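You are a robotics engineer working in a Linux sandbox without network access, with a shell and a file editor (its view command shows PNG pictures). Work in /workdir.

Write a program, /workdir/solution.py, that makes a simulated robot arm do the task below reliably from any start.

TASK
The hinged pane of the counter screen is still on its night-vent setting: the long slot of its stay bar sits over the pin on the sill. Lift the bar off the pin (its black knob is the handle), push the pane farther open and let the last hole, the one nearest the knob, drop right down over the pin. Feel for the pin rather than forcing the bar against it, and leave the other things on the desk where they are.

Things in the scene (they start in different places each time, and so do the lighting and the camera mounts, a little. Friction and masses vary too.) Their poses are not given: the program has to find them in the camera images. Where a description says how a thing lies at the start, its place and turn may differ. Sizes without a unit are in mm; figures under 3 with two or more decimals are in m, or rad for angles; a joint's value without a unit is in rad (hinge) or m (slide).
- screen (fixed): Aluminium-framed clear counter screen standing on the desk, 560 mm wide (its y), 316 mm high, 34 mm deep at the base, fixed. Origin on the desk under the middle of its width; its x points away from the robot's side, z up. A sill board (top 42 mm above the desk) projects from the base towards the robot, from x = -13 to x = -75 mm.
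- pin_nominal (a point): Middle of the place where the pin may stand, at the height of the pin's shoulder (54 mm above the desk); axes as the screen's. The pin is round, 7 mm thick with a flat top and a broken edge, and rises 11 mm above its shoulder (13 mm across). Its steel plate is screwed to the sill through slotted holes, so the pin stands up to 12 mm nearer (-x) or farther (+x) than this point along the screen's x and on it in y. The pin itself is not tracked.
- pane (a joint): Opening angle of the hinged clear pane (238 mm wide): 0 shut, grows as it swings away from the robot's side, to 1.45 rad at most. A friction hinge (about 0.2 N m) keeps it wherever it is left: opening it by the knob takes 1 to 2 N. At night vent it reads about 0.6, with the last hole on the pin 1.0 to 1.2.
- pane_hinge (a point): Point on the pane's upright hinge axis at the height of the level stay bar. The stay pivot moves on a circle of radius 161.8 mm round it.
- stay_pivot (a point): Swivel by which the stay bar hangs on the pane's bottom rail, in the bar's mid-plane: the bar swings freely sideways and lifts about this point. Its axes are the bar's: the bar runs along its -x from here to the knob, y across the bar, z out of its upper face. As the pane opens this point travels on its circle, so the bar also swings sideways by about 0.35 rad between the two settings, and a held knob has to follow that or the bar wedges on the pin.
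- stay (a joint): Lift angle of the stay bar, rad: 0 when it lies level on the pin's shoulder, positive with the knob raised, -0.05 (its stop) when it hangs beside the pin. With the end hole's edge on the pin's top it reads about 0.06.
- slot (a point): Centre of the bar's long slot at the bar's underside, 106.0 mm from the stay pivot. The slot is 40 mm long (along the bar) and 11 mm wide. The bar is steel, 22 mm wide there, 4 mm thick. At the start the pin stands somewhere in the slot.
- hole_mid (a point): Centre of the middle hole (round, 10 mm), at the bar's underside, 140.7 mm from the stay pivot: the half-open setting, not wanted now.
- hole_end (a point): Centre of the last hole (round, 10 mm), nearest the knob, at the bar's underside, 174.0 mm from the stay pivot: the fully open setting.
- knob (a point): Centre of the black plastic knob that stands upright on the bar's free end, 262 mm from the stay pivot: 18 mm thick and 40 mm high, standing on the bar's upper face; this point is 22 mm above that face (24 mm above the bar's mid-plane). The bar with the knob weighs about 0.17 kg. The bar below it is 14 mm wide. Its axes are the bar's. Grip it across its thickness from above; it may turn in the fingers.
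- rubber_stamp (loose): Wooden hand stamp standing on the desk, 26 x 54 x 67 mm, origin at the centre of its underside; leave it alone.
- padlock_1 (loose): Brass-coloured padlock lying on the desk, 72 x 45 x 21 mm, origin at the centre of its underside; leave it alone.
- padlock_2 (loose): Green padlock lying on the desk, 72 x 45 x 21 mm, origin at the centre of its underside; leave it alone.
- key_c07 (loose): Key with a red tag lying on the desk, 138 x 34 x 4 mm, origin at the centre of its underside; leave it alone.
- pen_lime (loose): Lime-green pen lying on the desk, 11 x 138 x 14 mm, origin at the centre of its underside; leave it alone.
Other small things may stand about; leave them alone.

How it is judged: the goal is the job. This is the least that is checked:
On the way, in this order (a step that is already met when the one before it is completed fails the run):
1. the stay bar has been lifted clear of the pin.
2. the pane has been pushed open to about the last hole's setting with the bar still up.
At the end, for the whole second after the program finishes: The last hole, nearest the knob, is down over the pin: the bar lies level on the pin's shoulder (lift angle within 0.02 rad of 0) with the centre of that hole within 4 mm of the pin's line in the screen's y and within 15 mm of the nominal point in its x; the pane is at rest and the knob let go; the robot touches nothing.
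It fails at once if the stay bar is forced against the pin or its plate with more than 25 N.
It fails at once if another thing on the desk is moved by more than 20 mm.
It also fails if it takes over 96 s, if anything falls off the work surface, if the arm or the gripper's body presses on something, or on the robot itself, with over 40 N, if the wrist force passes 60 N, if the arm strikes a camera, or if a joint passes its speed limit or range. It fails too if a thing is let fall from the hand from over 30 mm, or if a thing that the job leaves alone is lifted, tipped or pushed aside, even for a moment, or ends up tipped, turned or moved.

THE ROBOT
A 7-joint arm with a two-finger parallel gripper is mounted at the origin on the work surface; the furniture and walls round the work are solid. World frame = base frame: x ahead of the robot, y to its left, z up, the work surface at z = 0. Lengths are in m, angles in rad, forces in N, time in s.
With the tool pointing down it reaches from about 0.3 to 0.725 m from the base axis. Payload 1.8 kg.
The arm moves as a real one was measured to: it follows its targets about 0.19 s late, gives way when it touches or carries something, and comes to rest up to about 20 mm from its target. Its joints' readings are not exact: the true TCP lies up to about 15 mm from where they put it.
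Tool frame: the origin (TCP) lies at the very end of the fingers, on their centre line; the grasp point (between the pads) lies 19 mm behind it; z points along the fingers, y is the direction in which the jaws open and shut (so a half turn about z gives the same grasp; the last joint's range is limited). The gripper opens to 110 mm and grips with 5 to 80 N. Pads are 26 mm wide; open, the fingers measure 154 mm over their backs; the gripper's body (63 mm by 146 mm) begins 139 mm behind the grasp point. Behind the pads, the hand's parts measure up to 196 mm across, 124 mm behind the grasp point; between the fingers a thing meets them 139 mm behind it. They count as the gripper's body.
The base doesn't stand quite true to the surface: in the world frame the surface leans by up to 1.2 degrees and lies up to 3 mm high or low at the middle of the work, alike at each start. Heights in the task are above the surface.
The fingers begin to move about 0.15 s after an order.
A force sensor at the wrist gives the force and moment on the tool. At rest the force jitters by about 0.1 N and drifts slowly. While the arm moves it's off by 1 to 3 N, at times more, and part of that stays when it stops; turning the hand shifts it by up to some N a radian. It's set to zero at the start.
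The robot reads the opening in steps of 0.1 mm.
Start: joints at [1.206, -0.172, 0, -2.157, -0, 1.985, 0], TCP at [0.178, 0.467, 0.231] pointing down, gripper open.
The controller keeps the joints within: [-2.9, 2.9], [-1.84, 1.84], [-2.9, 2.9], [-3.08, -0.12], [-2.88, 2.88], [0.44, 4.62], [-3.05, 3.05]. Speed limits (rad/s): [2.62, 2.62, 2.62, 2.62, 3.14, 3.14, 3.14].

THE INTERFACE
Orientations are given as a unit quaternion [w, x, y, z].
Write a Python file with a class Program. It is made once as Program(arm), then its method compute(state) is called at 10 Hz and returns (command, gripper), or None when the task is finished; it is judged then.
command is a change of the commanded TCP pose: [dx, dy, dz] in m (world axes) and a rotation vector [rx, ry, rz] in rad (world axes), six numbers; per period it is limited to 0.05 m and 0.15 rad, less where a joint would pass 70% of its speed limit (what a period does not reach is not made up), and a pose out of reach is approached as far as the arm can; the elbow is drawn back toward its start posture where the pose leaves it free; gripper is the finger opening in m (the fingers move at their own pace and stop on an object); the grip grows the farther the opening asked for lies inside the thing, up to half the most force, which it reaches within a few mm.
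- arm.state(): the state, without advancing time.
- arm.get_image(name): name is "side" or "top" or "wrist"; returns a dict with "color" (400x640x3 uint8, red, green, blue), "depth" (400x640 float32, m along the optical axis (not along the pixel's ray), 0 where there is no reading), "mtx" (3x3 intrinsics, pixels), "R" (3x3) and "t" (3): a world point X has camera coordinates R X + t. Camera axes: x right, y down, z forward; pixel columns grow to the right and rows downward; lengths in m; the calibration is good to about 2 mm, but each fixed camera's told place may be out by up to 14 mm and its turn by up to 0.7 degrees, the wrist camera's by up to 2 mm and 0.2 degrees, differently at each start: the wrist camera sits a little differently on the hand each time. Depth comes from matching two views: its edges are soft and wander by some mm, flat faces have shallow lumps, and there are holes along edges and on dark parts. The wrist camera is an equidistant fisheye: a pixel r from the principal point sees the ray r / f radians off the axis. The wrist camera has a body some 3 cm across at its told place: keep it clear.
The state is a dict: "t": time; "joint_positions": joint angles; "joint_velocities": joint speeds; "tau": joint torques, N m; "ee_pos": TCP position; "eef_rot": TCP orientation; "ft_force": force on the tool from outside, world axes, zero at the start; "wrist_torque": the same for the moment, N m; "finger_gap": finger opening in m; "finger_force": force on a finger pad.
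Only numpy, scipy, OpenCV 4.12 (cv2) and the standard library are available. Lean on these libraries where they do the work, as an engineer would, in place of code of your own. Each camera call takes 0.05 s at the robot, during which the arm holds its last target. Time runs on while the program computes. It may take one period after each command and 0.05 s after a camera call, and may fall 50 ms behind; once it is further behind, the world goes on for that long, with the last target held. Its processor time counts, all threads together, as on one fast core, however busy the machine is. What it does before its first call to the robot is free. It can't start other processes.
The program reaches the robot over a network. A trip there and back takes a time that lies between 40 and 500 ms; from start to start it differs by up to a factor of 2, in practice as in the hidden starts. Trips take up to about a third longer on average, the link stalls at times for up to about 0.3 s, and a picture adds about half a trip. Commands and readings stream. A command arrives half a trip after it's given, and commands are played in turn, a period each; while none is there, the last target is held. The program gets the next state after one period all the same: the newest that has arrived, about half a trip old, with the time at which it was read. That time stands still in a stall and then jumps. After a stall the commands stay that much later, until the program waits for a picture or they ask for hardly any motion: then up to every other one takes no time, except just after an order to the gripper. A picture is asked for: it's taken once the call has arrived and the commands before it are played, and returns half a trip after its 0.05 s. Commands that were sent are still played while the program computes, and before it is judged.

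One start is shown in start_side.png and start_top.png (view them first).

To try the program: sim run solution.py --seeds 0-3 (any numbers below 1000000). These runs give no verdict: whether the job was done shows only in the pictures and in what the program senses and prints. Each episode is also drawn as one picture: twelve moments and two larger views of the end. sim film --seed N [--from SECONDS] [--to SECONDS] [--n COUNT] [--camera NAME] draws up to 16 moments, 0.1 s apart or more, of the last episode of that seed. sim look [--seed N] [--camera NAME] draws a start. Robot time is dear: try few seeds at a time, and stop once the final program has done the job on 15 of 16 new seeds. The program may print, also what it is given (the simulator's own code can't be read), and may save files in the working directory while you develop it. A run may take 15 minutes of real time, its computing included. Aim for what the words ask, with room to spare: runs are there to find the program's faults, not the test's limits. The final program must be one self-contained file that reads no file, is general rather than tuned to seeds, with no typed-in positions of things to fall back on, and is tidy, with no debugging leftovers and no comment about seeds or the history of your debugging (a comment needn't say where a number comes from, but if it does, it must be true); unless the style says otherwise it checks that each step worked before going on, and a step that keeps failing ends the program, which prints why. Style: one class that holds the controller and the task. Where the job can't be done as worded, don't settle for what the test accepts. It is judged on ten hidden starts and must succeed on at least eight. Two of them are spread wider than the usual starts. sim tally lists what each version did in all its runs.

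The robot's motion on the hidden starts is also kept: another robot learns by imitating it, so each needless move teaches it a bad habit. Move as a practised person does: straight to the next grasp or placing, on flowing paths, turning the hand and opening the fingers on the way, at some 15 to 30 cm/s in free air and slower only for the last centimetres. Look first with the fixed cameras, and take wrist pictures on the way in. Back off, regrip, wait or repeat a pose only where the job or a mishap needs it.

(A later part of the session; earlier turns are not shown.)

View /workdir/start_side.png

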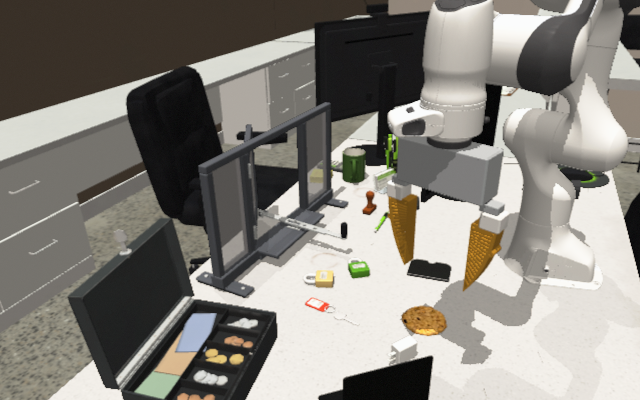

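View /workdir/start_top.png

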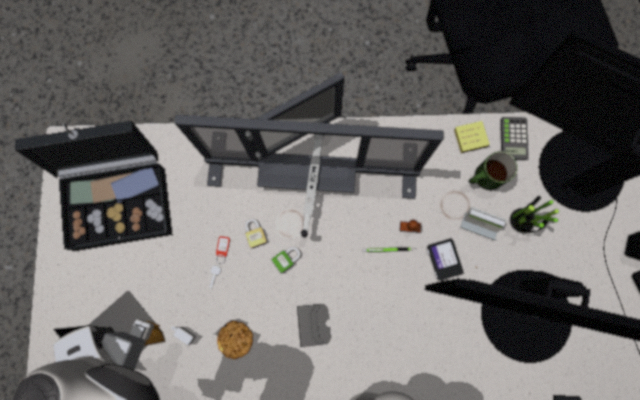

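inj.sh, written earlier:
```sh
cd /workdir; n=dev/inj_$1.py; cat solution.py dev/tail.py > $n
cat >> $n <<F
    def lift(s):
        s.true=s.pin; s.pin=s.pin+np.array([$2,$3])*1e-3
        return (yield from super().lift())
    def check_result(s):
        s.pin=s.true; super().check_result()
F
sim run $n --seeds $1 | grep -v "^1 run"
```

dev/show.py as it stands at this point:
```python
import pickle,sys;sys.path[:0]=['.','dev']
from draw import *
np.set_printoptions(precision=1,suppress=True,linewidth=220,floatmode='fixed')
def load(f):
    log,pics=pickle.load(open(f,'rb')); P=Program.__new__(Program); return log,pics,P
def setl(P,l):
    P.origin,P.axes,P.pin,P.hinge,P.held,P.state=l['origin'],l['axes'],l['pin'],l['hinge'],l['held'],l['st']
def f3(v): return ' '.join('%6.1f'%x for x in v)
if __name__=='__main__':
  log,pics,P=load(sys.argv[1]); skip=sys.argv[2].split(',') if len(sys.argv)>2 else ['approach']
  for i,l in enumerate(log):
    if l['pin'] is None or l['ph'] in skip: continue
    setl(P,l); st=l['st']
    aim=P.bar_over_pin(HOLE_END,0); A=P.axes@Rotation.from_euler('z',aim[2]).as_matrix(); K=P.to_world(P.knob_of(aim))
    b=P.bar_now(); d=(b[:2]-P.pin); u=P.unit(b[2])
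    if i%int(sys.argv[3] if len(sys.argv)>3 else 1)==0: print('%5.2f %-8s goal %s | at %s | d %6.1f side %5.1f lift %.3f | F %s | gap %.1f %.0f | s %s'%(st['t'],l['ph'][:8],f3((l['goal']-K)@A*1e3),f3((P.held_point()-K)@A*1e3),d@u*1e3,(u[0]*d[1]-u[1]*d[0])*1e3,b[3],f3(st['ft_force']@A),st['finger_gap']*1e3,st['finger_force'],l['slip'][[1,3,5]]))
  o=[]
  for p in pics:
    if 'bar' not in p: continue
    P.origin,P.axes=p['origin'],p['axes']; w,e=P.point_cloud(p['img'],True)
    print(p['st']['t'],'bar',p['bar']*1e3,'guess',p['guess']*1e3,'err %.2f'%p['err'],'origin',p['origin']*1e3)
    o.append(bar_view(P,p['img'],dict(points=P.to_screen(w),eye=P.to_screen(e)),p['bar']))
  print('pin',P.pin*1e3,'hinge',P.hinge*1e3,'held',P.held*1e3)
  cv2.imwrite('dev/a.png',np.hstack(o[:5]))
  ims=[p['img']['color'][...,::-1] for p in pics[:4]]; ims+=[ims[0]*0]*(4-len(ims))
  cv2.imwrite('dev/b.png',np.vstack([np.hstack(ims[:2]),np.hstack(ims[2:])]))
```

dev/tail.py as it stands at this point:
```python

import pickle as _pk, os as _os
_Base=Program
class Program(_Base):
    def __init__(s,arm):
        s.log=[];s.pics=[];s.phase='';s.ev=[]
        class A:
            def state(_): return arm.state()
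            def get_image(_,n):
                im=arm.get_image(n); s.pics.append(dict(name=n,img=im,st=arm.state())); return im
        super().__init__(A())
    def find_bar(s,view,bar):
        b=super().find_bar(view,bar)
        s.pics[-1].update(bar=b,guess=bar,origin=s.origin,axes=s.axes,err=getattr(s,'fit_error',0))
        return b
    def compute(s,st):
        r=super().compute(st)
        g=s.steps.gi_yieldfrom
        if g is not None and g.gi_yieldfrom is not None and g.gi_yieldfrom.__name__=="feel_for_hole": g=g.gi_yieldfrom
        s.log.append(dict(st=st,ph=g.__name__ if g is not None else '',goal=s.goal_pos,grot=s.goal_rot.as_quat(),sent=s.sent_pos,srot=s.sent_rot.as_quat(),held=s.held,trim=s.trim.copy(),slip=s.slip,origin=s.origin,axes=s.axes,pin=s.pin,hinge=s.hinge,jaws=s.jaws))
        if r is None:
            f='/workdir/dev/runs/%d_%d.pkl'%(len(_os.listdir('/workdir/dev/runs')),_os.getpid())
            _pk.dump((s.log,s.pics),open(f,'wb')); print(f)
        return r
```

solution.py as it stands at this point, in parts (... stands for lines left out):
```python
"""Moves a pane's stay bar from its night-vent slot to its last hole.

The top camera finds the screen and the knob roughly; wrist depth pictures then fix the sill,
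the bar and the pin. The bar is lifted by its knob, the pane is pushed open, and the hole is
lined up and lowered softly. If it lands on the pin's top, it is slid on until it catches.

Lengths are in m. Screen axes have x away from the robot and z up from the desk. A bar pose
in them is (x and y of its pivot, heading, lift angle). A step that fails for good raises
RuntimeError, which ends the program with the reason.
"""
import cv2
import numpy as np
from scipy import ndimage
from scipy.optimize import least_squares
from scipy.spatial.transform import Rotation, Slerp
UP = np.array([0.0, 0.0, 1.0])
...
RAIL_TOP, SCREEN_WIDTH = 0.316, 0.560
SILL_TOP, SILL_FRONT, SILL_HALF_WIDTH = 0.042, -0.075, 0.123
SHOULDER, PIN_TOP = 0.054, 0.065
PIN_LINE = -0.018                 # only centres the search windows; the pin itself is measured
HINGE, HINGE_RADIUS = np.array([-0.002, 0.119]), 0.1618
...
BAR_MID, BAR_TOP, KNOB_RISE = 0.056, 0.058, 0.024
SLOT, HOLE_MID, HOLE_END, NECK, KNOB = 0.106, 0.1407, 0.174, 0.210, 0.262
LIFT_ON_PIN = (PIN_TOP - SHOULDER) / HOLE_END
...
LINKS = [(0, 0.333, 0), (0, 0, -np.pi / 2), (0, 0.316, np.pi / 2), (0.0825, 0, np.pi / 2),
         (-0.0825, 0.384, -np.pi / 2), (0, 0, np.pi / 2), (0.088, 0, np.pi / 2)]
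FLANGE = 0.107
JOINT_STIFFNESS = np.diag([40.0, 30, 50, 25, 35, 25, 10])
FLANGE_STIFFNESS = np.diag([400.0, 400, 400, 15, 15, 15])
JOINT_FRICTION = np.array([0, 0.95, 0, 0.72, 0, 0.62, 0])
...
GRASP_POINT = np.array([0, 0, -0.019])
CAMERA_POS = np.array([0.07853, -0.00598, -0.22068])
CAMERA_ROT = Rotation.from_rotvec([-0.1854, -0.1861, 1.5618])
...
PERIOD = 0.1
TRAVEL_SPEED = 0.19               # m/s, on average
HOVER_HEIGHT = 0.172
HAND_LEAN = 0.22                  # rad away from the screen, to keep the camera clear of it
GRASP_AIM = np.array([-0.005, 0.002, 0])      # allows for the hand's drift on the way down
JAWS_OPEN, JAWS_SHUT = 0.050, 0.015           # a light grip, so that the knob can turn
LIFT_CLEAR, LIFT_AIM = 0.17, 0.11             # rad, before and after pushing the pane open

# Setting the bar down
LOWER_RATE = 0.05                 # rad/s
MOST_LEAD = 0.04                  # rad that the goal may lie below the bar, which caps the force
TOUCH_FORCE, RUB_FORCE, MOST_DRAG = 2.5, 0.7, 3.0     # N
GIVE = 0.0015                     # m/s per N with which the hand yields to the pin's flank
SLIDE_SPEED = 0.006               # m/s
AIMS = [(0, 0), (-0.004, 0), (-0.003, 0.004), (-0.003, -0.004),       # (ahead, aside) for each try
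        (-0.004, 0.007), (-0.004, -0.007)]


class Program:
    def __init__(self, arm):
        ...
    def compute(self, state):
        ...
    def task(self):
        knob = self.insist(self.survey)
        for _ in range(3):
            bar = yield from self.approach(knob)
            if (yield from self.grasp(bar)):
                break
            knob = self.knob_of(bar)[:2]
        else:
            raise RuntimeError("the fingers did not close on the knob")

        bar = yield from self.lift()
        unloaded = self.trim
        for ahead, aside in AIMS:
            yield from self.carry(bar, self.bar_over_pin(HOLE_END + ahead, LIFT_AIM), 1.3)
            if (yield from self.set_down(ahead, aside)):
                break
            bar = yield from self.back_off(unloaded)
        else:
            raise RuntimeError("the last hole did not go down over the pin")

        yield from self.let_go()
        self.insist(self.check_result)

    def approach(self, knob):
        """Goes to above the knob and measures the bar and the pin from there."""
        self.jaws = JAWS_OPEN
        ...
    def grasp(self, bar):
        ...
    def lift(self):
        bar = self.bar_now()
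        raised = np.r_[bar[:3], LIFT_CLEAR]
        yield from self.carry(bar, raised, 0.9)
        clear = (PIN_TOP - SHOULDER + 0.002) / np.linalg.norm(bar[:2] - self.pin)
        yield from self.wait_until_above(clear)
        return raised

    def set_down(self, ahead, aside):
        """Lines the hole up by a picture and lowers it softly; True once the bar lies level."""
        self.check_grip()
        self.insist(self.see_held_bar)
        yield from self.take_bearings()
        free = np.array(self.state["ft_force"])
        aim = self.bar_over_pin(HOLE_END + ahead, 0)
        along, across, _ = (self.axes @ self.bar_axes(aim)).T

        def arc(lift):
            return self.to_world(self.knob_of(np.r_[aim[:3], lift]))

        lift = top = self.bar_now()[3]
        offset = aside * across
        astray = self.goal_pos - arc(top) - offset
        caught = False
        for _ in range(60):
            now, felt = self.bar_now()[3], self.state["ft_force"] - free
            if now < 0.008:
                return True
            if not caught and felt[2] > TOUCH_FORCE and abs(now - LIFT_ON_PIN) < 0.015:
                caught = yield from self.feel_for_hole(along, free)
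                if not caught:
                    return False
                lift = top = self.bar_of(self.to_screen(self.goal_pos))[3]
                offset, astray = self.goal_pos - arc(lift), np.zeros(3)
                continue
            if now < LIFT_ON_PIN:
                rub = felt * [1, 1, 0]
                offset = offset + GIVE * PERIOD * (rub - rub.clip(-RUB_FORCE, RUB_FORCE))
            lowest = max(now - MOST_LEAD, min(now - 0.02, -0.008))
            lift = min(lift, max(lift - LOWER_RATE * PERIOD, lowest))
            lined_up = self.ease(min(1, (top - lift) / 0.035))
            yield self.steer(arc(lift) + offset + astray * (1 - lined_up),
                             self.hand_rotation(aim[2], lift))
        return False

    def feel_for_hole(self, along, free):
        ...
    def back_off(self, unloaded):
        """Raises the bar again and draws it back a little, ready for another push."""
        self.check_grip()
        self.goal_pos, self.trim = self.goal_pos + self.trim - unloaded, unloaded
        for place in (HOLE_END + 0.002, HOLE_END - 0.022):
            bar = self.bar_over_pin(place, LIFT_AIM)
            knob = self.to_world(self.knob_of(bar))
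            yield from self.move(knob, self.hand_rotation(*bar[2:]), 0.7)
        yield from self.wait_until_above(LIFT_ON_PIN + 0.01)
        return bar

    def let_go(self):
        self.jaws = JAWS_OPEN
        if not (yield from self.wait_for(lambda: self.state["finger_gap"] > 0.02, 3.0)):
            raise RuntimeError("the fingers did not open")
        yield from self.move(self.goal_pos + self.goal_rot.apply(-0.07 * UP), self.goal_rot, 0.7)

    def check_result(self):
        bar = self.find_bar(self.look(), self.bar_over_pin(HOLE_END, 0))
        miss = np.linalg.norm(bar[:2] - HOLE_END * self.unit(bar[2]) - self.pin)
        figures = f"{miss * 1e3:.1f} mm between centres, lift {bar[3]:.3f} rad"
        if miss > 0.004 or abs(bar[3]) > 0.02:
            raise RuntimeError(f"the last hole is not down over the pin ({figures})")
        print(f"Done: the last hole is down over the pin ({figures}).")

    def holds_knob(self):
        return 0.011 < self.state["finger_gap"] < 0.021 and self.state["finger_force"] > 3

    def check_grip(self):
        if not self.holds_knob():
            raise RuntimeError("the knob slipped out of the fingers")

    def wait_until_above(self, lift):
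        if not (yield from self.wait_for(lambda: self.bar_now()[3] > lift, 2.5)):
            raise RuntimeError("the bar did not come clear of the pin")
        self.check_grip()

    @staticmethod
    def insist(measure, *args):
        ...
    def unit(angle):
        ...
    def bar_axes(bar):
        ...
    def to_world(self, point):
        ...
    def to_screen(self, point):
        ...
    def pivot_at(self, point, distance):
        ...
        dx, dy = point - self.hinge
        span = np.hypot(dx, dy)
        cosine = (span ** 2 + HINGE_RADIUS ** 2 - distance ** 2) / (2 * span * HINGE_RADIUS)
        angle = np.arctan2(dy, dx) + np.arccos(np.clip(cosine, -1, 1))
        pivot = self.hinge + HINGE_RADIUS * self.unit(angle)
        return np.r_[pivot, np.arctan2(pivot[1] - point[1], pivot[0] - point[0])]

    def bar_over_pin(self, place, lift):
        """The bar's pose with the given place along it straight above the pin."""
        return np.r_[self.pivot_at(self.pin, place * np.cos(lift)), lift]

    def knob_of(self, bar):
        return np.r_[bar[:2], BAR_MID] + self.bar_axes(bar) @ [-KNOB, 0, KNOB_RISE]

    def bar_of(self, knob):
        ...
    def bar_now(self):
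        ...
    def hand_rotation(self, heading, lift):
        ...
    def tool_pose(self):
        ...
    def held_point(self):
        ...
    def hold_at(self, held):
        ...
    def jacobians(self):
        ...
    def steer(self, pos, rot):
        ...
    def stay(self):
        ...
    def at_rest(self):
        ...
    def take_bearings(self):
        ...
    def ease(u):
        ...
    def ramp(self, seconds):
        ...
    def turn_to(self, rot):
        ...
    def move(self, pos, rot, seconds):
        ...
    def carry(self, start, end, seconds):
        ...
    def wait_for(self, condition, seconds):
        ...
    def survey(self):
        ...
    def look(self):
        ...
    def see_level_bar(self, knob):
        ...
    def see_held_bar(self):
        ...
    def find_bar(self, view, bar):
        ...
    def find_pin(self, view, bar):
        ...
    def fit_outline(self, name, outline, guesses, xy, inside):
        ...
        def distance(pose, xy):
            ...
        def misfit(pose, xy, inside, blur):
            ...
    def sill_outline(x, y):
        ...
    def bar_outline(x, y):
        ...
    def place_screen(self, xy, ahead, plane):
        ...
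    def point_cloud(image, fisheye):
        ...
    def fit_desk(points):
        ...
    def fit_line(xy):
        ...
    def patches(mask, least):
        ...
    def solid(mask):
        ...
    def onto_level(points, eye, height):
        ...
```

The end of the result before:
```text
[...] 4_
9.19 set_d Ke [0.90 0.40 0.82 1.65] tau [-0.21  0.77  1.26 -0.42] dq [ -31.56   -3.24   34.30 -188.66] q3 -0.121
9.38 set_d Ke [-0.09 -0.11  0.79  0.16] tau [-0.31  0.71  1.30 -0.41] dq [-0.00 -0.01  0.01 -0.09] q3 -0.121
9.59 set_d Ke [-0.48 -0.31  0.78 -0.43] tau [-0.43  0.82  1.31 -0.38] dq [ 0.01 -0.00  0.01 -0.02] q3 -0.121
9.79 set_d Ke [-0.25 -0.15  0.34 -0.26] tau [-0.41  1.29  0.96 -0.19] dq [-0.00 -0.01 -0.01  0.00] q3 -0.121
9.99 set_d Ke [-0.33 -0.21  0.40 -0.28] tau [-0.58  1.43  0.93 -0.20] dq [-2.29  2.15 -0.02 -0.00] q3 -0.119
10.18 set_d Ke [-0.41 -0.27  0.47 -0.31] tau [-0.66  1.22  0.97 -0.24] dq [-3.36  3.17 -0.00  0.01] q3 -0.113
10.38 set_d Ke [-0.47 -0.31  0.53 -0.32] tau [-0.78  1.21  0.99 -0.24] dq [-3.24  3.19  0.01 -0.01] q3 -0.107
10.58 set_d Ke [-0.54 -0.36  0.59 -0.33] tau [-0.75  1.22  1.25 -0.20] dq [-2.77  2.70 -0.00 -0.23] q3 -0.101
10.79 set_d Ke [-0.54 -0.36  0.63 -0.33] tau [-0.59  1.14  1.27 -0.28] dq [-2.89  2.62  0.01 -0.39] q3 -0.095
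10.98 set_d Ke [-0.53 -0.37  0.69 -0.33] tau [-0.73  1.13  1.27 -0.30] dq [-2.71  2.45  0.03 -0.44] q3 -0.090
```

```bash
cd /workdir; python3 - <<'E'
s=open('solution.py').read()
def rep(a,b):
    global s
    assert s.count(a)==1,a
    s=s.replace(a,b)
a=s.index("        bar = yield from self.lift()"); b=s.index("        yield from self.let_go()")
s=s[:a]+'''        bar = yield from self.lift()
        yield from self.carry(bar, self.bar_over(self.pin, LIFT_AIM), 1.3)
        yield from self.set_down()
'''+s[b:]
a=s.index("    def set_down(self"); b=s.index("    def let_go(self)")
s=s[:a]+'''    def set_down(self):
        """Lowers the last hole over the pin; if it meets the pin's top, feels around for it."""
        raised_rot = self.goal_rot
        yield from self.sight_bar()
        if (yield from self.lower(self.pin)):
            return
        for shift in SEARCH:
            rise = (LIFT_AIM - self.bar_of(self.to_screen(self.goal_pos))[3]) * KNOB
            yield from self.move(self.goal_pos + rise * UP, raised_rot, 0.6)
            yield from self.line_up(self.pin + shift)
            if (yield from self.lower(self.pin + shift)):
                return
        raise RuntimeError("the last hole did not go down over the pin")

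    def sight_bar(self):
        """Measures the raised bar and checks that it is held and clear of the pin."""
        self.insist(self.see_held_bar)
        yield from self.take_bearings()
        yield from self.wait_until_above(LIFT_ON_PIN + 0.01)

    def line_up(self, spot):
        """Brings the raised hole above a spot, measuring and correcting in turn."""
        yield from self.sight_bar()
        for _ in range(4):
            target = self.to_world(self.knob_of(self.bar_over(spot, LIFT_AIM)))
            if np.linalg.norm((target - self.goal_pos)[:2]) < 0.0015:
                return
            yield from self.move(target, self.goal_rot, 0.4)
            yield from self.sight_bar()

    def lower(self, spot):
        """Lowers the hole softly onto a spot; True once the bar lies level, False if it is held up."""
        aim = self.bar_over(spot, 0)

        def arc(lift):
            return self.to_world(self.knob_of(np.r_[aim[:3], lift]))

        # The hand tips about the arm's own pitch axis, so that no sticking joint drags it sideways.
        pitch_axis = np.cross(UP, self.goal_pos) / np.linalg.norm(self.goal_pos[:2])
        start_rot, free = self.goal_rot, np.array(self.state["ft_force"])
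        lift = top = self.bar_now()[3]
        astray, yielded, pressed = self.goal_pos - arc(top), np.zeros(3), 0
        for _ in range(60):
            now, felt = self.bar_now()[3], self.state["ft_force"] - free
            if now < 0.008:
                return True
            on_pin = felt[2] > TOUCH_FORCE and now > LIFT_ON_PIN - 0.012
            pressed = pressed + PERIOD if on_pin else 0
            if pressed > PRESS_TIME:
                return False
            if now < LIFT_ON_PIN:
                rub = felt * [1, 1, 0]
                yielded += GIVE * PERIOD * (rub - rub.clip(-RUB_FORCE, RUB_FORCE))
            lowest = max(now - MOST_LEAD, min(now - 0.02, -0.008))
            lift = min(lift, max(lift - LOWER_RATE * PERIOD, lowest))
            lined_up = self.ease(min(1, (top - lift) / 0.035))
            yield self.steer(arc(lift) + astray * (1 - lined_up) + yielded,
                             Rotation.from_rotvec((lift - top) * pitch_axis) * start_rot)
        return False

'''+s[b:]
a=s.index("TOUCH_FORCE, RUB_FORCE"); b=s.index("\n\nclass Program")
s=s[:a]+'''TOUCH_FORCE, PRESS_TIME = 2.5, 0.85           # N and s that count as resting on the pin's top
RUB_FORCE, GIVE = 0.7, 0.0015                 # beyond this many N the hand yields, in m/s per N
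SEARCH = [(0, 0), (0.004, 0), (-0.004, 0), (0, 0.004), (0, -0.004)]   # round the pin as seen
'''+s[b:]
rep('''    def bar_over_pin(self, place, lift):
        """The bar's pose with the given place along it straight above the pin."""
        return np.r_[self.pivot_at(self.pin, place * np.cos(lift)), lift]''','''    def bar_over(self, spot, lift):
        """The bar's pose with its last hole straight above a spot."""
        return np.r_[self.pivot_at(spot, HOLE_END * np.cos(lift)), lift]''')
rep("self.bar_over_pin(HOLE_END, 0))","self.bar_over(self.pin, 0))")
rep('''    def check_grip(self):
        if not self.holds_knob():
            raise RuntimeError("the knob slipped out of the fingers")

''','')
rep('''        self.check_grip()

''','''        if not self.holds_knob():
            raise RuntimeError("the knob slipped out of the fingers")

''')
rep("lined up and lowered softly. If it lands on the pin's top, it is slid on until it catches.","lined up and lowered softly. If it meets the pin's top, it is raised and aimed again.")
open('solution.py','w').write(s)
E
sed -i 's/P.bar_over_pin(HOLE_END,0)/P.bar_over(P.pin,0)/' dev/show.py; sed -i 's/=="feel_for_hole"/ in ("lower","line_up")/' dev/tail.py
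bash dev/inj.sh 19 -5.5 -1.5; python3 dev/show.py $(ls -t dev/runs/*|head -1) approach,grasp,lift,carry,let_go 3 | cut -c1-125;  bash dev/inj.sh 18 1.5 -5.5; python3 dev/show.py $(ls -t dev/runs/*|head -1) approach,grasp,lift,carry,let_go,line_up,set_down 5 | cut -c1-125
```

```text
seed 19: ran (31.67 s, 1.16 s of it while the program computed)
  peaks (forces smoothed over 0.04 s; joint_speed as a share of its limit): {'wrist_N': 7.37, 'joint_speed': 0.18}
  printed:
    Done: the last hole is down over the pin (1.3 mm between centres, lift -0.000 rad).
    /workdir/dev/runs/12_2128.pkl
seed 19 drawn, picture: /workdir/pics/film_38_19.png
 9.62 lower    goal   -1.3    3.0   28.5 | at   -1.4    3.2   29.8 | d  168.1 side   0.5 lift 0.115 | F   -0.7   -1.3   -0.7 
 9.92 lower    goal    1.1    1.2   24.6 | at   -1.4    3.2   29.8 | d  168.1 side   0.5 lift 0.115 | F   -0.9   -1.3   -0.6 
10.22 lower    goal    2.7    0.0   20.8 | at   -1.4    3.1   29.8 | d  168.1 side   0.5 lift 0.115 | F   -0.9   -1.3   -0.5 
10.52 lower    goal    2.3   -0.0   18.1 | at    0.4    2.3   28.3 | d  170.2 side   0.5 lift 0.109 | F   -0.9   -0.8   -0.4 
10.82 lower    goal    1.7    0.0   14.2 | at    1.3    0.1   22.8 | d  172.2 side  -0.4 lift 0.087 | F   -1.5   -0.3   -0.8 
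11.12 lower    goal    1.2    0.0   10.3 | at    1.7    0.1   19.4 | d  173.2 side  -0.2 lift 0.074 | F   -1.3   -1.1   -0.4 
11.42 lower    goal    0.7    0.0    6.4 | at    1.7    0.5   16.7 | d  173.6 side   0.2 lift 0.064 | F   -2.0   -1.1    2.4 
11.72 lower    goal    0.5    0.0    6.1 | at    1.6    0.6   16.5 | d  173.5 side   0.3 lift 0.063 | F   -2.4   -1.1    3.8 
12.02 lower    goal   -0.1    0.1    5.7 | at    1.5    0.7   16.1 | d  173.5 side   0.3 lift 0.062 | F   -2.7   -1.6    6.0 
12.32 set_down goal   -0.2    0.1   11.5 | at    1.5    0.7   15.9 | d  173.5 side   0.4 lift 0.061 | F   -2.4   -1.5    6.5 
12.62 set_down goal    0.3   -0.1   27.1 | at    1.5    0.8   15.8 | d  173.5 side   0.4 lift 0.061 | F   -2.3   -1.6    6.5 
13.82 line_up  goal    2.6   -1.2   33.4 | at    2.4   -1.5   34.2 | d  171.0 side  -1.8 lift 0.132 | F    1.3   -0.9   -1.8 
14.12 line_up  goal    3.2    0.4   28.6 | at    2.4   -1.5   34.1 | d  171.0 side  -1.8 lift 0.131 | F    1.1   -0.7   -1.5 
15.34 line_up  goal    1.7    0.4   25.7 | at    0.2    0.4   22.7 | d  171.1 side  -0.5 lift 0.087 | F   -0.9   -1.0   -0.4 
15.64 line_up  goal    3.0    0.9   28.6 | at    0.0    0.9   22.7 | d  171.0 side  -0.2 lift 0.087 | F   -0.7   -0.9   -0.5 
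16.85 line_up  goal    3.3    0.6   28.6 | at    4.3    1.6   28.6 | d  174.1 side   1.1 lift 0.110 | F   -1.0   -0.8   -0.7 
18.07 lower    goal    4.1    0.8   27.5 | at    4.3    0.8   28.7 | d  174.1 side   0.6 lift 0.111 | F   -0.4   -0.8   -0.9 
18.37 lower    goal    3.3    0.3   23.6 | at    4.3    0.8   28.7 | d  174.1 side   0.6 lift 0.110 | F   -0.3   -0.9   -0.9 
18.67 lower    goal    2.6    0.0   19.7 | at    4.3    0.8   28.7 | d  174.1 side   0.6 lift 0.110 | F   -0.2   -0.7   -0.8 
18.97 lower    goal    2.0    0.0   16.1 | at    3.8    1.0   26.2 | d  174.1 side   0.7 lift 0.101 | F   -0.8   -0.5   -0.8 
19.27 lower    goal    1.4    0.0   12.2 | at    2.9    1.0   21.7 | d  174.0 side   0.6 lift 0.083 | F   -0.1   -0.8   -0.9 
19.57 lower    goal    0.9    0.0    8.3 | at    2.2    1.2   17.9 | d  173.9 side   0.7 lift 0.069 | F   -0.3   -0.8   -0.8 
19.87 lower    goal    0.7    0.0    6.3 | at    1.9    1.3   16.7 | d  173.8 side   0.8 lift 0.064 | F   -1.0   -1.3    1.7 
20.17 lower    goal    0.5    0.0    5.6 | at    1.8    1.5   16.1 | d  173.9 side   0.9 lift 0.061 | F   -1.3   -1.1    3.5 
20.47 lower    goal    0.2    0.0    3.9 | at    2.1    1.3   14.3 | d  174.4 side   1.0 lift 0.055 | F   -0.8   -1.1    4.3 
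20.77 set_down goal    0.3   -0.0   10.1 | at    2.2    1.3   13.9 | d  174.5 side   1.0 lift 0.053 | F   -0.7   -1.5    4.0 
21.07 set_down goal    0.9   -0.2   26.9 | at    2.2    1.3   13.8 | d  174.5 side   1.0 lift 0.053 | F   -0.7   -1.4    4.5 
22.28 line_up  goal    4.2   -1.4   33.7 | at    3.7   -1.3   34.7 | d  172.2 side  -1.3 lift 0.134 | F    2.4   -1.0   -2.2 
22.58 line_up  goal    7.1   -2.4   28.6 | at    3.6   -1.3   34.4 | d  172.1 side  -1.3 lift 0.133 | F    2.3   -1.1   -1.7 
23.79 line_up  goal    5.0   -1.9   26.1 | at    2.9   -1.4   23.6 | d  173.7 side  -1.0 lift 0.091 | F   -0.9   -1.0   -0.4 
24.08 line_up  goal    7.3   -2.7   28.5 | at    3.1   -1.7   23.5 | d  173.8 side  -1.2 lift 0.090 | F   -0.8   -1.0   -0.3 
25.31 lower    goal    6.5   -2.6   24.0 | at    6.8   -2.4   27.8 | d  176.7 side  -0.9 lift 0.107 | F   -0.9   -0.8   -0.6 
25.61 lower    goal    6.5   -2.8   20.1 | at    6.8   -2.4   27.8 | d  176.7 side  -0.9 lift 0.107 | F   -0.8   -0.8   -0.7 
25.91 lower    goal    6.1   -2.9   17.3 | at    6.7   -2.3   27.6 | d  176.7 side  -0.9 lift 0.106 | F   -1.0   -0.6   -0.0 
26.21 lower    goal    5.5   -2.9   13.4 | at    5.9   -2.0   22.1 | d  177.0 side  -0.6 lift 0.085 | F   -1.0   -0.9   -0.6 
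26.51 lower    goal    5.0   -2.9    9.4 | at    5.8   -1.8   17.7 | d  177.6 side  -0.3 lift 0.068 | F   -1.2   -1.0   -0.2 
26.81 lower    goal    4.5   -2.9    5.5 | at    5.5   -1.5   14.8 | d  177.7 side  -0.1 lift 0.057 | F   -1.0   -0.7   -0.1 
27.11 lower    goal    4.1   -2.9    1.6 | at    4.8   -1.2   10.9 | d  177.6 side   0.1 lift 0.042 | F   -1.2   -0.9   -0.4 
27.41 lower    goal    3.7   -2.9   -2.1 | at    4.2   -1.0    6.9 | d  177.5 side   0.3 lift 0.026 | F   -0.8   -0.7   -0.4 
27.71 lower    goal    3.7   -2.9   -2.1 | at    3.7   -0.7    3.2 | d  177.4 side   0.4 lift 0.012 | F   -0.7   -0.5   -0.5 
29.21          goal  -17.3   -2.8   65.7 | at    0.8    0.1    1.2 | d  174.7 side   0.3 lift 0.004 | F    0.5   -1.2   -0.3 
3.4667 bar [ 70.2 -26.2 -72.9  -2.3] guess [ 79.2 -28.9 -81.5   0.0] err 0.00 origin [649.7 165.8  13.7]
5.6417 bar [ 69.9 -25.5 -69.9  -1.5] guess [ 70.2 -25.5 -69.3   0.0] err 0.00 origin [648.0 167.4  13.2]
9.4 bar [115.4   9.3 174.2 119.1] guess [115.6   7.9 169.1 118.9] err 0.00 origin [650.4 163.5  12.6]
13.625 bar [121.6  16.0 219.7 112.1] guess [121.9  16.8 222.9 111.9] err 0.00 origin [650.3 163.7  12.5]
15.0333 bar [121.9  16.0 216.8 110.3] guess [121.6  15.8 216.9 110.6] err 0.00 origin [650.7 163.4  12.5]
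16.4417 bar [123.7  18.5 217.0  99.6] guess [123.8  18.4 216.8  99.7] err 0.00 origin [650.8 163.4  12.5]
17.8583 bar [124.2  19.1 219.1 110.0] guess [124.3  19.1 218.4 109.7] err 0.00 origin [650.7 163.3  12.5]
22.075 bar [123.3  16.3 214.9 105.8] guess [122.8  17.4 222.4 106.3] err 0.00 origin [650.3 163.5  12.5]
23.4833 bar [122.6  15.8 216.1 110.2] guess [122.8  15.7 215.4 109.8] err 0.00 origin [650.7 163.3  12.5]
24.9083 bar [125.9  18.8 225.9  97.9] guess [125.5  19.5 228.3  98.5] err 0.00 origin [650.6 163.5  12.5]
30.0167 bar [128.3  21.2 232.9  -0.4] guess [129.1  23.0 239.0   0.0] err 0.00 origin [650.2 164.3  12.8]
pin [-40.0 -18.1] hinge [ -1.5 118.6] held [ -2.2  -0.9 -18.7]
seed 18: ran (45.54 s, 2.03 s of it while the program computed)
  peaks (forces smoothed over 0.04 s; joint_speed as a share of its limit): {'wrist_N': 8.6, 'joint_speed': 0.23}
  printed:
    Done: the last hole is down over the pin (0.7 mm between centres, lift -0.003 rad).
    /workdir/dev/runs/13_2165.pkl
seed 18 drawn, picture: /workdir/pics/film_39_18.png
 9.48 lower    goal    0.4    1.7   23.8 | at   -2.9    4.3   29.0 | d  166.7 side   0.8 lift 0.111 | F    1.8    0.2   -0.8 
 9.98 lower    goal    2.2    0.0   17.3 | at   -1.2    2.1   27.3 | d  168.9 side  -0.0 lift 0.105 | F    1.7    0.6   -0.6 
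10.48 lower    goal    1.2    0.0   10.8 | at    1.1   -0.0   19.7 | d  172.5 side  -0.4 lift 0.076 | F    1.4    1.1   -0.7 
10.98 lower    goal    0.1    0.1    5.3 | at    0.6    0.4   15.7 | d  172.6 side  -0.1 lift 0.060 | F    0.0    1.0    2.7 
11.48 lower    goal   -1.0    0.4    4.9 | at    0.5    0.6   15.2 | d  172.6 side   0.0 lift 0.058 | F   -0.9    0.8    6.9 
15.80 lower    goal    3.8    0.2   27.4 | at    4.1    0.2   28.7 | d  173.8 side   0.1 lift 0.110 | F    1.3    0.8   -0.7 
16.30 lower    goal    2.8    0.0   21.0 | at    4.1    0.2   28.7 | d  173.8 side   0.1 lift 0.110 | F    1.3    1.0   -0.7 
16.79 lower    goal    1.7   -0.0   14.5 | at    2.9    0.5   23.0 | d  173.8 side   0.3 lift 0.088 | F    1.2    0.8   -1.0 
17.30 lower    goal    0.9    0.0    8.0 | at    1.6    0.8   16.2 | d  173.6 side   0.4 lift 0.062 | F    1.1    1.0   -0.7 
17.80 lower    goal    0.3    0.1    5.0 | at    1.5    1.0   15.4 | d  173.6 side   0.5 lift 0.059 | F    0.0    1.0    4.2 
18.30 lower    goal   -0.5    0.3    4.7 | at    1.5    1.1   15.1 | d  173.7 side   0.6 lift 0.058 | F   -0.5    0.7    6.2 
22.64 lower    goal    6.7   -3.7   24.0 | at    7.2   -3.7   27.9 | d  177.1 side  -1.7 lift 0.107 | F    1.3    1.0   -1.0 
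23.13 lower    goal    5.9   -3.7   17.5 | at    7.1   -3.6   27.7 | d  177.0 side  -1.7 lift 0.106 | F    1.3    1.0   -0.6 
23.64 lower    goal    5.0   -3.7   11.0 | at    5.6   -3.1   19.1 | d  177.1 side  -1.3 lift 0.073 | F    0.8    1.2   -0.4 
24.14 lower    goal    4.2   -3.7    4.9 | at    5.0   -2.9   15.4 | d  177.1 side  -1.2 lift 0.059 | F    0.2    0.9    2.5 
24.64 lower    goal    3.5   -3.6    4.6 | at    5.0   -2.7   15.0 | d  177.1 side  -1.0 lift 0.057 | F   -0.9    1.0    6.1 
30.28 lower    goal    0.5    3.8   25.6 | at    0.8    3.8   26.9 | d  170.9 side   1.7 lift 0.103 | F    5.0   -0.1   -1.7 
30.79 lower    goal   -1.2    3.7   19.1 | at    0.8    3.8   26.9 | d  170.9 side   1.7 lift 0.103 | F    5.0    0.1   -1.6 
31.28 lower    goal   -2.2    3.7   12.6 | at   -1.0    4.3   20.8 | d  170.1 side   1.7 lift 0.080 | F    4.2    0.1   -1.2 
31.79 lower    goal   -3.3    3.8    6.1 | at   -1.9    4.7   16.1 | d  170.0 side   2.0 lift 0.062 | F    3.6   -0.2    0.5 
32.29 lower    goal   -4.2    4.0    5.1 | at   -2.1    5.1   15.5 | d  169.9 side   2.2 lift 0.059 | F    2.7   -0.3    4.7 
38.42 lower    goal    4.1    5.1   21.9 | at    4.1    5.8   28.3 | d  173.8 side   3.9 lift 0.109 | F    0.7    0.7   -0.6 
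38.92 lower    goal    3.3    5.0   15.4 | at    3.9    6.0   25.0 | d  174.2 side   4.1 lift 0.096 | F    1.2    0.4   -0.6 
39.42 lower    goal    2.4    5.0    8.8 | at    3.2    6.5   17.5 | d  174.8 side   4.6 lift 0.067 | F    1.3    0.8   -0.3 
39.92 lower    goal    1.7    5.0    2.6 | at    2.5    7.0   13.1 | d  174.9 side   5.0 lift 0.050 | F    0.5    1.2    2.4 
40.42 lower    goal    1.4    5.1    1.8 | at    2.4    7.4   12.2 | d  174.8 side   5.2 lift 0.047 | F   -0.8    0.9    6.2 
40.92 lower    goal    0.8    5.6   -0.5 | at    1.3    8.5    9.9 | d  174.0 side   5.7 lift 0.038 | F    2.5    2.1    0.5 
41.42 lower    goal    1.4    6.3   -1.8 | at    1.0    8.7    8.6 | d  173.8 side   5.7 lift 0.033 | F    2.5    2.2    0.7 
3.3167 bar [ 71.7 -25.4 -63.6  -4.6] guess [ 77.7 -31.3 -92.2   0.0] err 0.00 origin [600.4 165.0  15.1]
5.3917 bar [ 72.0 -24.9 -62.4  -3.4] guess [ 71.6 -25.1 -63.4   0.0] err 0.00 origin [598.1 166.3  14.1]
8.975 bar [129.0  25.2 302.7 117.8] guess [129.8  25.2 300.5 117.8] err 0.00 origin [602.4 161.2  13.5]
13.0417 bar [136.2  36.1 366.9 110.8] guess [136.0  35.9 365.0 111.1] err 0.00 origin [602.5 161.1  13.5]
14.3083 bar [135.9  36.6 365.9 111.4] guess [136.3  36.3 364.8 110.9] err 0.00 origin [602.6 160.5  13.4]
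15.5833 bar [137.5  39.3 374.9  96.6] guess [137.3  39.1 373.5  97.2] err 0.00 origin [602.9 160.5  13.4]
19.6667 bar [136.9  37.8 371.4 111.4] guess [136.8  38.2 373.0 111.0] err 0.00 origin [602.5 160.7  13.4]
20.9417 bar [136.9  37.8 376.8 110.0] guess [136.9  37.7 376.6 109.9] err 0.00 origin [602.9 160.6  13.4]
22.225 bar [140.0  42.8 398.2  95.4] guess [139.7  42.8 396.1  95.9] err 0.00 origin [602.7 161.0  13.4]
26.2167 bar [139.3  40.9 390.1 111.2] guess [139.5  42.0 396.0 110.8] err 0.00 origin [602.4 160.9  13.4]
27.4833 bar [138.1  40.0 377.4 125.1] guess [138.3  39.2 374.2 124.9] err 0.00 origin [602.7 160.4  13.4]
28.7833 bar [136.8  38.7 366.4 107.3] guess [136.9  37.8 361.3 107.5] err 0.00 origin [602.5 160.7  13.3]
30.0667 bar [136.7  37.4 356.6 104.8] guess [136.5  38.1 361.4 104.9] err 0.00 origin [602.4 160.8  13.4]
33.9667 bar [132.1  28.0 325.6  93.5] guess [131.6  29.3 331.4  93.4] err 0.00 origin [601.9 161.4  13.5]
35.2583 bar [132.2  29.2 330.3 106.2] guess [132.5  28.7 327.5 106.0] err 0.00 origin [602.4 161.1  13.5]
36.525 bar [136.7  37.1 346.4  98.8] guess [136.7  36.4 343.4  99.2] err 0.00 origin [602.7 160.9  13.4]
37.8083 bar [137.8  38.5 347.9 109.3] guess [137.7  38.8 349.7 109.4] err 0.00 origin [602.8 160.7  13.5]
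43.9 bar [139.1  40.8 349.2  -2.6] guess [139.0  40.5 344.5   0.0] err 0.00 origin [602.0 161.4  13.9]
pin [-24.8 -18.3] hinge [ -2.4 119.2] held [  0.3   0.6 -23.9]
```

```bash
cd /workdir; python3 - <<'E'
s=open('solution.py').read()
def rep(a,b):
    global s
    assert s.count(a)==1,a
    s=s.replace(a,b)
rep('''            target = self.to_world(self.knob_of(self.bar_over(spot, LIFT_AIM)))
''','''            aim = self.bar_over(spot, max(LIFT_AIM, self.bar_now()[3]))
            target = self.to_world(self.knob_of(aim))
''')
rep('"""Lowers the hole softly onto a spot; True once the bar lies level, False if it is held up."""','"""Lowers the hole softly onto a spot; True once the bar lies level, False if held up."""')
open('solution.py','w').write(s)
E
sed -n 1,215p solution.py; awk 'length>100' solution.py; sim run solution.py --seeds 100-103
```

```text
"""Moves a pane's stay bar from its night-vent slot to its last hole.

The top camera finds the screen and the knob roughly; wrist depth pictures then fix the sill,
the bar and the pin. The bar is lifted by its knob, the pane is pushed open, and the hole is
lined up and lowered softly. If it meets the pin's top, it is raised and aimed again.

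Lengths are in m. Screen axes have x away from the robot and z up from the desk. A bar pose
in them is (x and y of its pivot, heading, lift angle). A step that fails for good raises
RuntimeError, which ends the program with the reason.
"""
import cv2
import numpy as np
from scipy import ndimage
from scipy.optimize import least_squares
from scipy.spatial.transform import Rotation, Slerp

UP = np.array([0.0, 0.0, 1.0])

# The screen's dimensions, in its own axes
RAIL_TOP, SCREEN_WIDTH = 0.316, 0.560
SILL_TOP, SILL_FRONT, SILL_HALF_WIDTH = 0.042, -0.075, 0.123
SHOULDER, PIN_TOP = 0.054, 0.065
PIN_LINE = -0.018                 # only centres the search windows; the pin itself is measured
HINGE, HINGE_RADIUS = np.array([-0.002, 0.119]), 0.1618

# The bar's dimensions; places along it are distances from its pivot
BAR_MID, BAR_TOP, KNOB_RISE = 0.056, 0.058, 0.024
SLOT, HOLE_MID, HOLE_END, NECK, KNOB = 0.106, 0.1407, 0.174, 0.210, 0.262
LIFT_ON_PIN = (PIN_TOP - SHOULDER) / HOLE_END

# The arm: modified Denavit-Hartenberg rows (a, d, alpha), its springs, and the dry friction
# (N m) that is made up for in the three joints that set the hand's reach and height
LINKS = [(0, 0.333, 0), (0, 0, -np.pi / 2), (0, 0.316, np.pi / 2), (0.0825, 0, np.pi / 2),
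         (-0.0825, 0.384, -np.pi / 2), (0, 0, np.pi / 2), (0.088, 0, np.pi / 2)]
FLANGE = 0.107
JOINT_STIFFNESS = np.diag([40.0, 30, 50, 25, 35, 25, 10])
FLANGE_STIFFNESS = np.diag([400.0, 400, 400, 15, 15, 15])
JOINT_FRICTION = np.array([0, 0.95, 0, 0.72, 0, 0.62, 0])

# The hand, in tool axes
GRASP_POINT = np.array([0, 0, -0.019])
CAMERA_POS = np.array([0.07853, -0.00598, -0.22068])
CAMERA_ROT = Rotation.from_rotvec([-0.1854, -0.1861, 1.5618])

# Motion
PERIOD = 0.1
TRAVEL_SPEED = 0.19               # m/s, on average
HOVER_HEIGHT = 0.172
HAND_LEAN = 0.22                  # rad away from the screen, to keep the camera clear of it
GRASP_AIM = np.array([-0.005, 0.002, 0])      # allows for the hand's drift on the way down
JAWS_OPEN, JAWS_SHUT = 0.050, 0.015           # a light grip, so that the knob can turn
LIFT_CLEAR, LIFT_AIM = 0.17, 0.11             # rad, before and after pushing the pane open

# Setting the bar down
LOWER_RATE = 0.05                 # rad/s
MOST_LEAD = 0.04                  # rad that the goal may lie below the bar, which caps the force
TOUCH_FORCE, PRESS_TIME = 2.5, 0.85           # N and s that count as resting on the pin's top
RUB_FORCE, GIVE = 0.7, 0.0015                 # beyond this many N the hand yields, in m/s per N
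SEARCH = [(0, 0), (0.004, 0), (-0.004, 0), (0, 0.004), (0, -0.004)]   # round the pin as seen


class Program:
    def __init__(self, arm):
        self.arm = arm
        self.state = arm.state()
        self.jaws = self.state["finger_gap"]
        self.held = GRASP_POINT                    # the steered point, in tool axes
        self.sent_pos, self.sent_rot = self.tool_pose()
        self.goal_pos, self.goal_rot = self.held_point(), self.sent_rot
        self.trim = np.zeros(3)                    # makes up for the arm's standing offset
        self.slip = np.zeros(7)                    # the way each joint last turned, -1 to 1
        self.origin = self.axes = None             # the screen's frame
        self.pin = None
        self.hinge = HINGE
        self.steps = self.task()

    def compute(self, state):
        self.state = state
        try:
            return next(self.steps, None)
        except RuntimeError as why:
            print("Stopped:", why)
            return None

    # ------------------------------------------------------------------ the task

    def task(self):
        knob = self.insist(self.survey)
        for _ in range(3):
            bar = yield from self.approach(knob)
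            if (yield from self.grasp(bar)):
                break
            knob = self.knob_of(bar)[:2]
        else:
            raise RuntimeError("the fingers did not close on the knob")

        bar = yield from self.lift()
        yield from self.carry(bar, self.bar_over(self.pin, LIFT_AIM), 1.3)
        yield from self.set_down()
        yield from self.let_go()
        self.insist(self.check_result)

    def approach(self, knob):
        """Goes to above the knob and measures the bar and the pin from there."""
        self.jaws = JAWS_OPEN
        above = np.r_[self.to_world([*knob, 0])[:2], HOVER_HEIGHT]
        seconds = max(0.8, np.linalg.norm(above - self.goal_pos) / TRAVEL_SPEED)
        yield from self.move(above, self.hand_rotation(0, 0), seconds)
        bar, self.pin = self.insist(self.see_level_bar, knob)
        yield from self.take_bearings()
        return bar

    def grasp(self, bar):
        """Comes down over the knob and grips it, taking a closer look while the fingers shut."""
        knob = self.knob_of(bar)
        start, end = self.goal_pos, self.to_world(knob + GRASP_AIM)
        drop = (start - end)[2] * UP
        turn = self.turn_to(self.hand_rotation(*bar[2:]))
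        for u in self.ramp(1.1):
            yield self.steer(end + drop * (1 - u) + (start - end - drop) * (1 - u) ** 2, turn(u))
        self.jaws = JAWS_SHUT
        yield self.stay()
        try:
            bar, pin = self.see_level_bar(knob[:2])
            self.pin = (self.pin + 2 * pin) / 3
        except RuntimeError:
            pass        # from this low the pin may lie outside the picture; the first look stands
        if not (yield from self.wait_for(self.holds_knob, 2.5)):
            return False
        pos, rot = self.tool_pose()
        self.hold_at(rot.inv().apply(self.to_world(self.knob_of(bar)) - pos) * [1, 0, 1])
        yield from self.take_bearings()
        return True

    def lift(self):
        bar = self.bar_now()
        raised = np.r_[bar[:3], LIFT_CLEAR]
        yield from self.carry(bar, raised, 0.9)
        clear = (PIN_TOP - SHOULDER + 0.002) / np.linalg.norm(bar[:2] - self.pin)
        yield from self.wait_until_above(clear)
        return raised

    def set_down(self):
        """Lowers the last hole over the pin; if it meets the pin's top, feels around for it."""
        raised_rot = self.goal_rot
        yield from self.sight_bar()
        if (yield from self.lower(self.pin)):
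            return
        for shift in SEARCH:
            rise = (LIFT_AIM - self.bar_of(self.to_screen(self.goal_pos))[3]) * KNOB
            yield from self.move(self.goal_pos + rise * UP, raised_rot, 0.6)
            yield from self.line_up(self.pin + shift)
            if (yield from self.lower(self.pin + shift)):
                return
        raise RuntimeError("the last hole did not go down over the pin")

    def sight_bar(self):
        """Measures the raised bar and checks that it is held and clear of the pin."""
        self.insist(self.see_held_bar)
        yield from self.take_bearings()
        yield from self.wait_until_above(LIFT_ON_PIN + 0.01)

    def line_up(self, spot):
        """Brings the raised hole above a spot, measuring and correcting in turn."""
        yield from self.sight_bar()
        for _ in range(4):
            aim = self.bar_over(spot, max(LIFT_AIM, self.bar_now()[3]))
            target = self.to_world(self.knob_of(aim))
            if np.linalg.norm((target - self.goal_pos)[:2]) < 0.0015:
                return
            yield from self.move(target, self.goal_rot, 0.4)
            yield from self.sight_bar()

    def lower(self, spot):
        """Lowers the hole softly onto a spot; True once the bar lies level, False if held up."""
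        aim = self.bar_over(spot, 0)

        def arc(lift):
            return self.to_world(self.knob_of(np.r_[aim[:3], lift]))

        # The hand tips about the arm's own pitch axis, so that no sticking joint drags it sideways.
        pitch_axis = np.cross(UP, self.goal_pos) / np.linalg.norm(self.goal_pos[:2])
        start_rot, free = self.goal_rot, np.array(self.state["ft_force"])
        lift = top = self.bar_now()[3]
        astray, yielded, pressed = self.goal_pos - arc(top), np.zeros(3), 0
        for _ in range(60):
            now, felt = self.bar_now()[3], self.state["ft_force"] - free
            if now < 0.008:
                return True
            on_pin = felt[2] > TOUCH_FORCE and now > LIFT_ON_PIN - 0.012
            pressed = pressed + PERIOD if on_pin else 0
            if pressed > PRESS_TIME:
                return False
            if now < LIFT_ON_PIN:
                rub = felt * [1, 1, 0]
                yielded += GIVE * PERIOD * (rub - rub.clip(-RUB_FORCE, RUB_FORCE))
            lowest = max(now - MOST_LEAD, min(now - 0.02, -0.008))
            lift = min(lift, max(lift - LOWER_RATE * PERIOD, lowest))
            lined_up = self.ease(min(1, (top - lift) / 0.035))
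            yield self.steer(arc(lift) + astray * (1 - lined_up) + yielded,
                             Rotation.from_rotvec((lift - top) * pitch_axis) * start_rot)
        return False

    def let_go(self):
        self.jaws = JAWS_OPEN
        if not (yield from self.wait_for(lambda: self.state["finger_gap"] > 0.02, 3.0)):
            raise RuntimeError("the fingers did not open")
        yield from self.move(self.goal_pos + self.goal_rot.apply(-0.07 * UP), self.goal_rot, 0.7)

    def check_result(self):
        bar = self.find_bar(self.look(), self.bar_over(self.pin, 0))
        miss = np.linalg.norm(bar[:2] - HOLE_END * self.unit(bar[2]) - self.pin)
        figures = f"{miss * 1e3:.1f} mm between centres, lift {bar[3]:.3f} rad"
        if miss > 0.004 or abs(bar[3]) > 0.02:
            raise RuntimeError(f"the last hole is not down over the pin ({figures})")
seed 100: ran (16.61 s, 0.26 s of it while the program computed)
  peaks (forces smoothed over 0.04 s; joint_speed as a share of its limit): {'wrist_N': 9.71, 'joint_speed': 0.21}
  printed:
    Done: the last hole is down over the pin (1.1 mm between centres, lift -0.002 rad).
seed 101: ran (14.76 s, 0.12 s of it while the program computed)
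  peaks (forces smoothed over 0.04 s; joint_speed as a share of its limit): {'wrist_N': 8.36, 'joint_speed': 0.2}
  printed:
    Done: the last hole is down over the pin (0.5 mm between centres, lift -0.001 rad).
seed 102: ran (14.14 s, 0.22 s of it while the program computed)
  peaks (forces smoothed over 0.04 s; joint_speed as a share of its limit): {'wrist_N': 6.68, 'joint_speed': 0.2}
  printed:
    Done: the last hole is down over the pin (0.8 mm between centres, lift -0.002 rad).
seed 103: ran (16.01 s, 0.24 s of it while the program computed)
  peaks (forces smoothed over 0.04 s; joint_speed as a share of its limit): {'wrist_N': 6.8, 'joint_speed': 0.2}
  printed:
    Done: the last hole is down over the pin (0.8 mm between centres, lift -0.002 rad).
seed 100 drawn, picture: /workdir/pics/film_43_100.png
seed 101 drawn, picture: /workdir/pics/film_43_101.png
seed 102 drawn, picture: /workdir/pics/film_43_102.png
seed 103 drawn, picture: /workdir/pics/film_43_103.png
4 run
```

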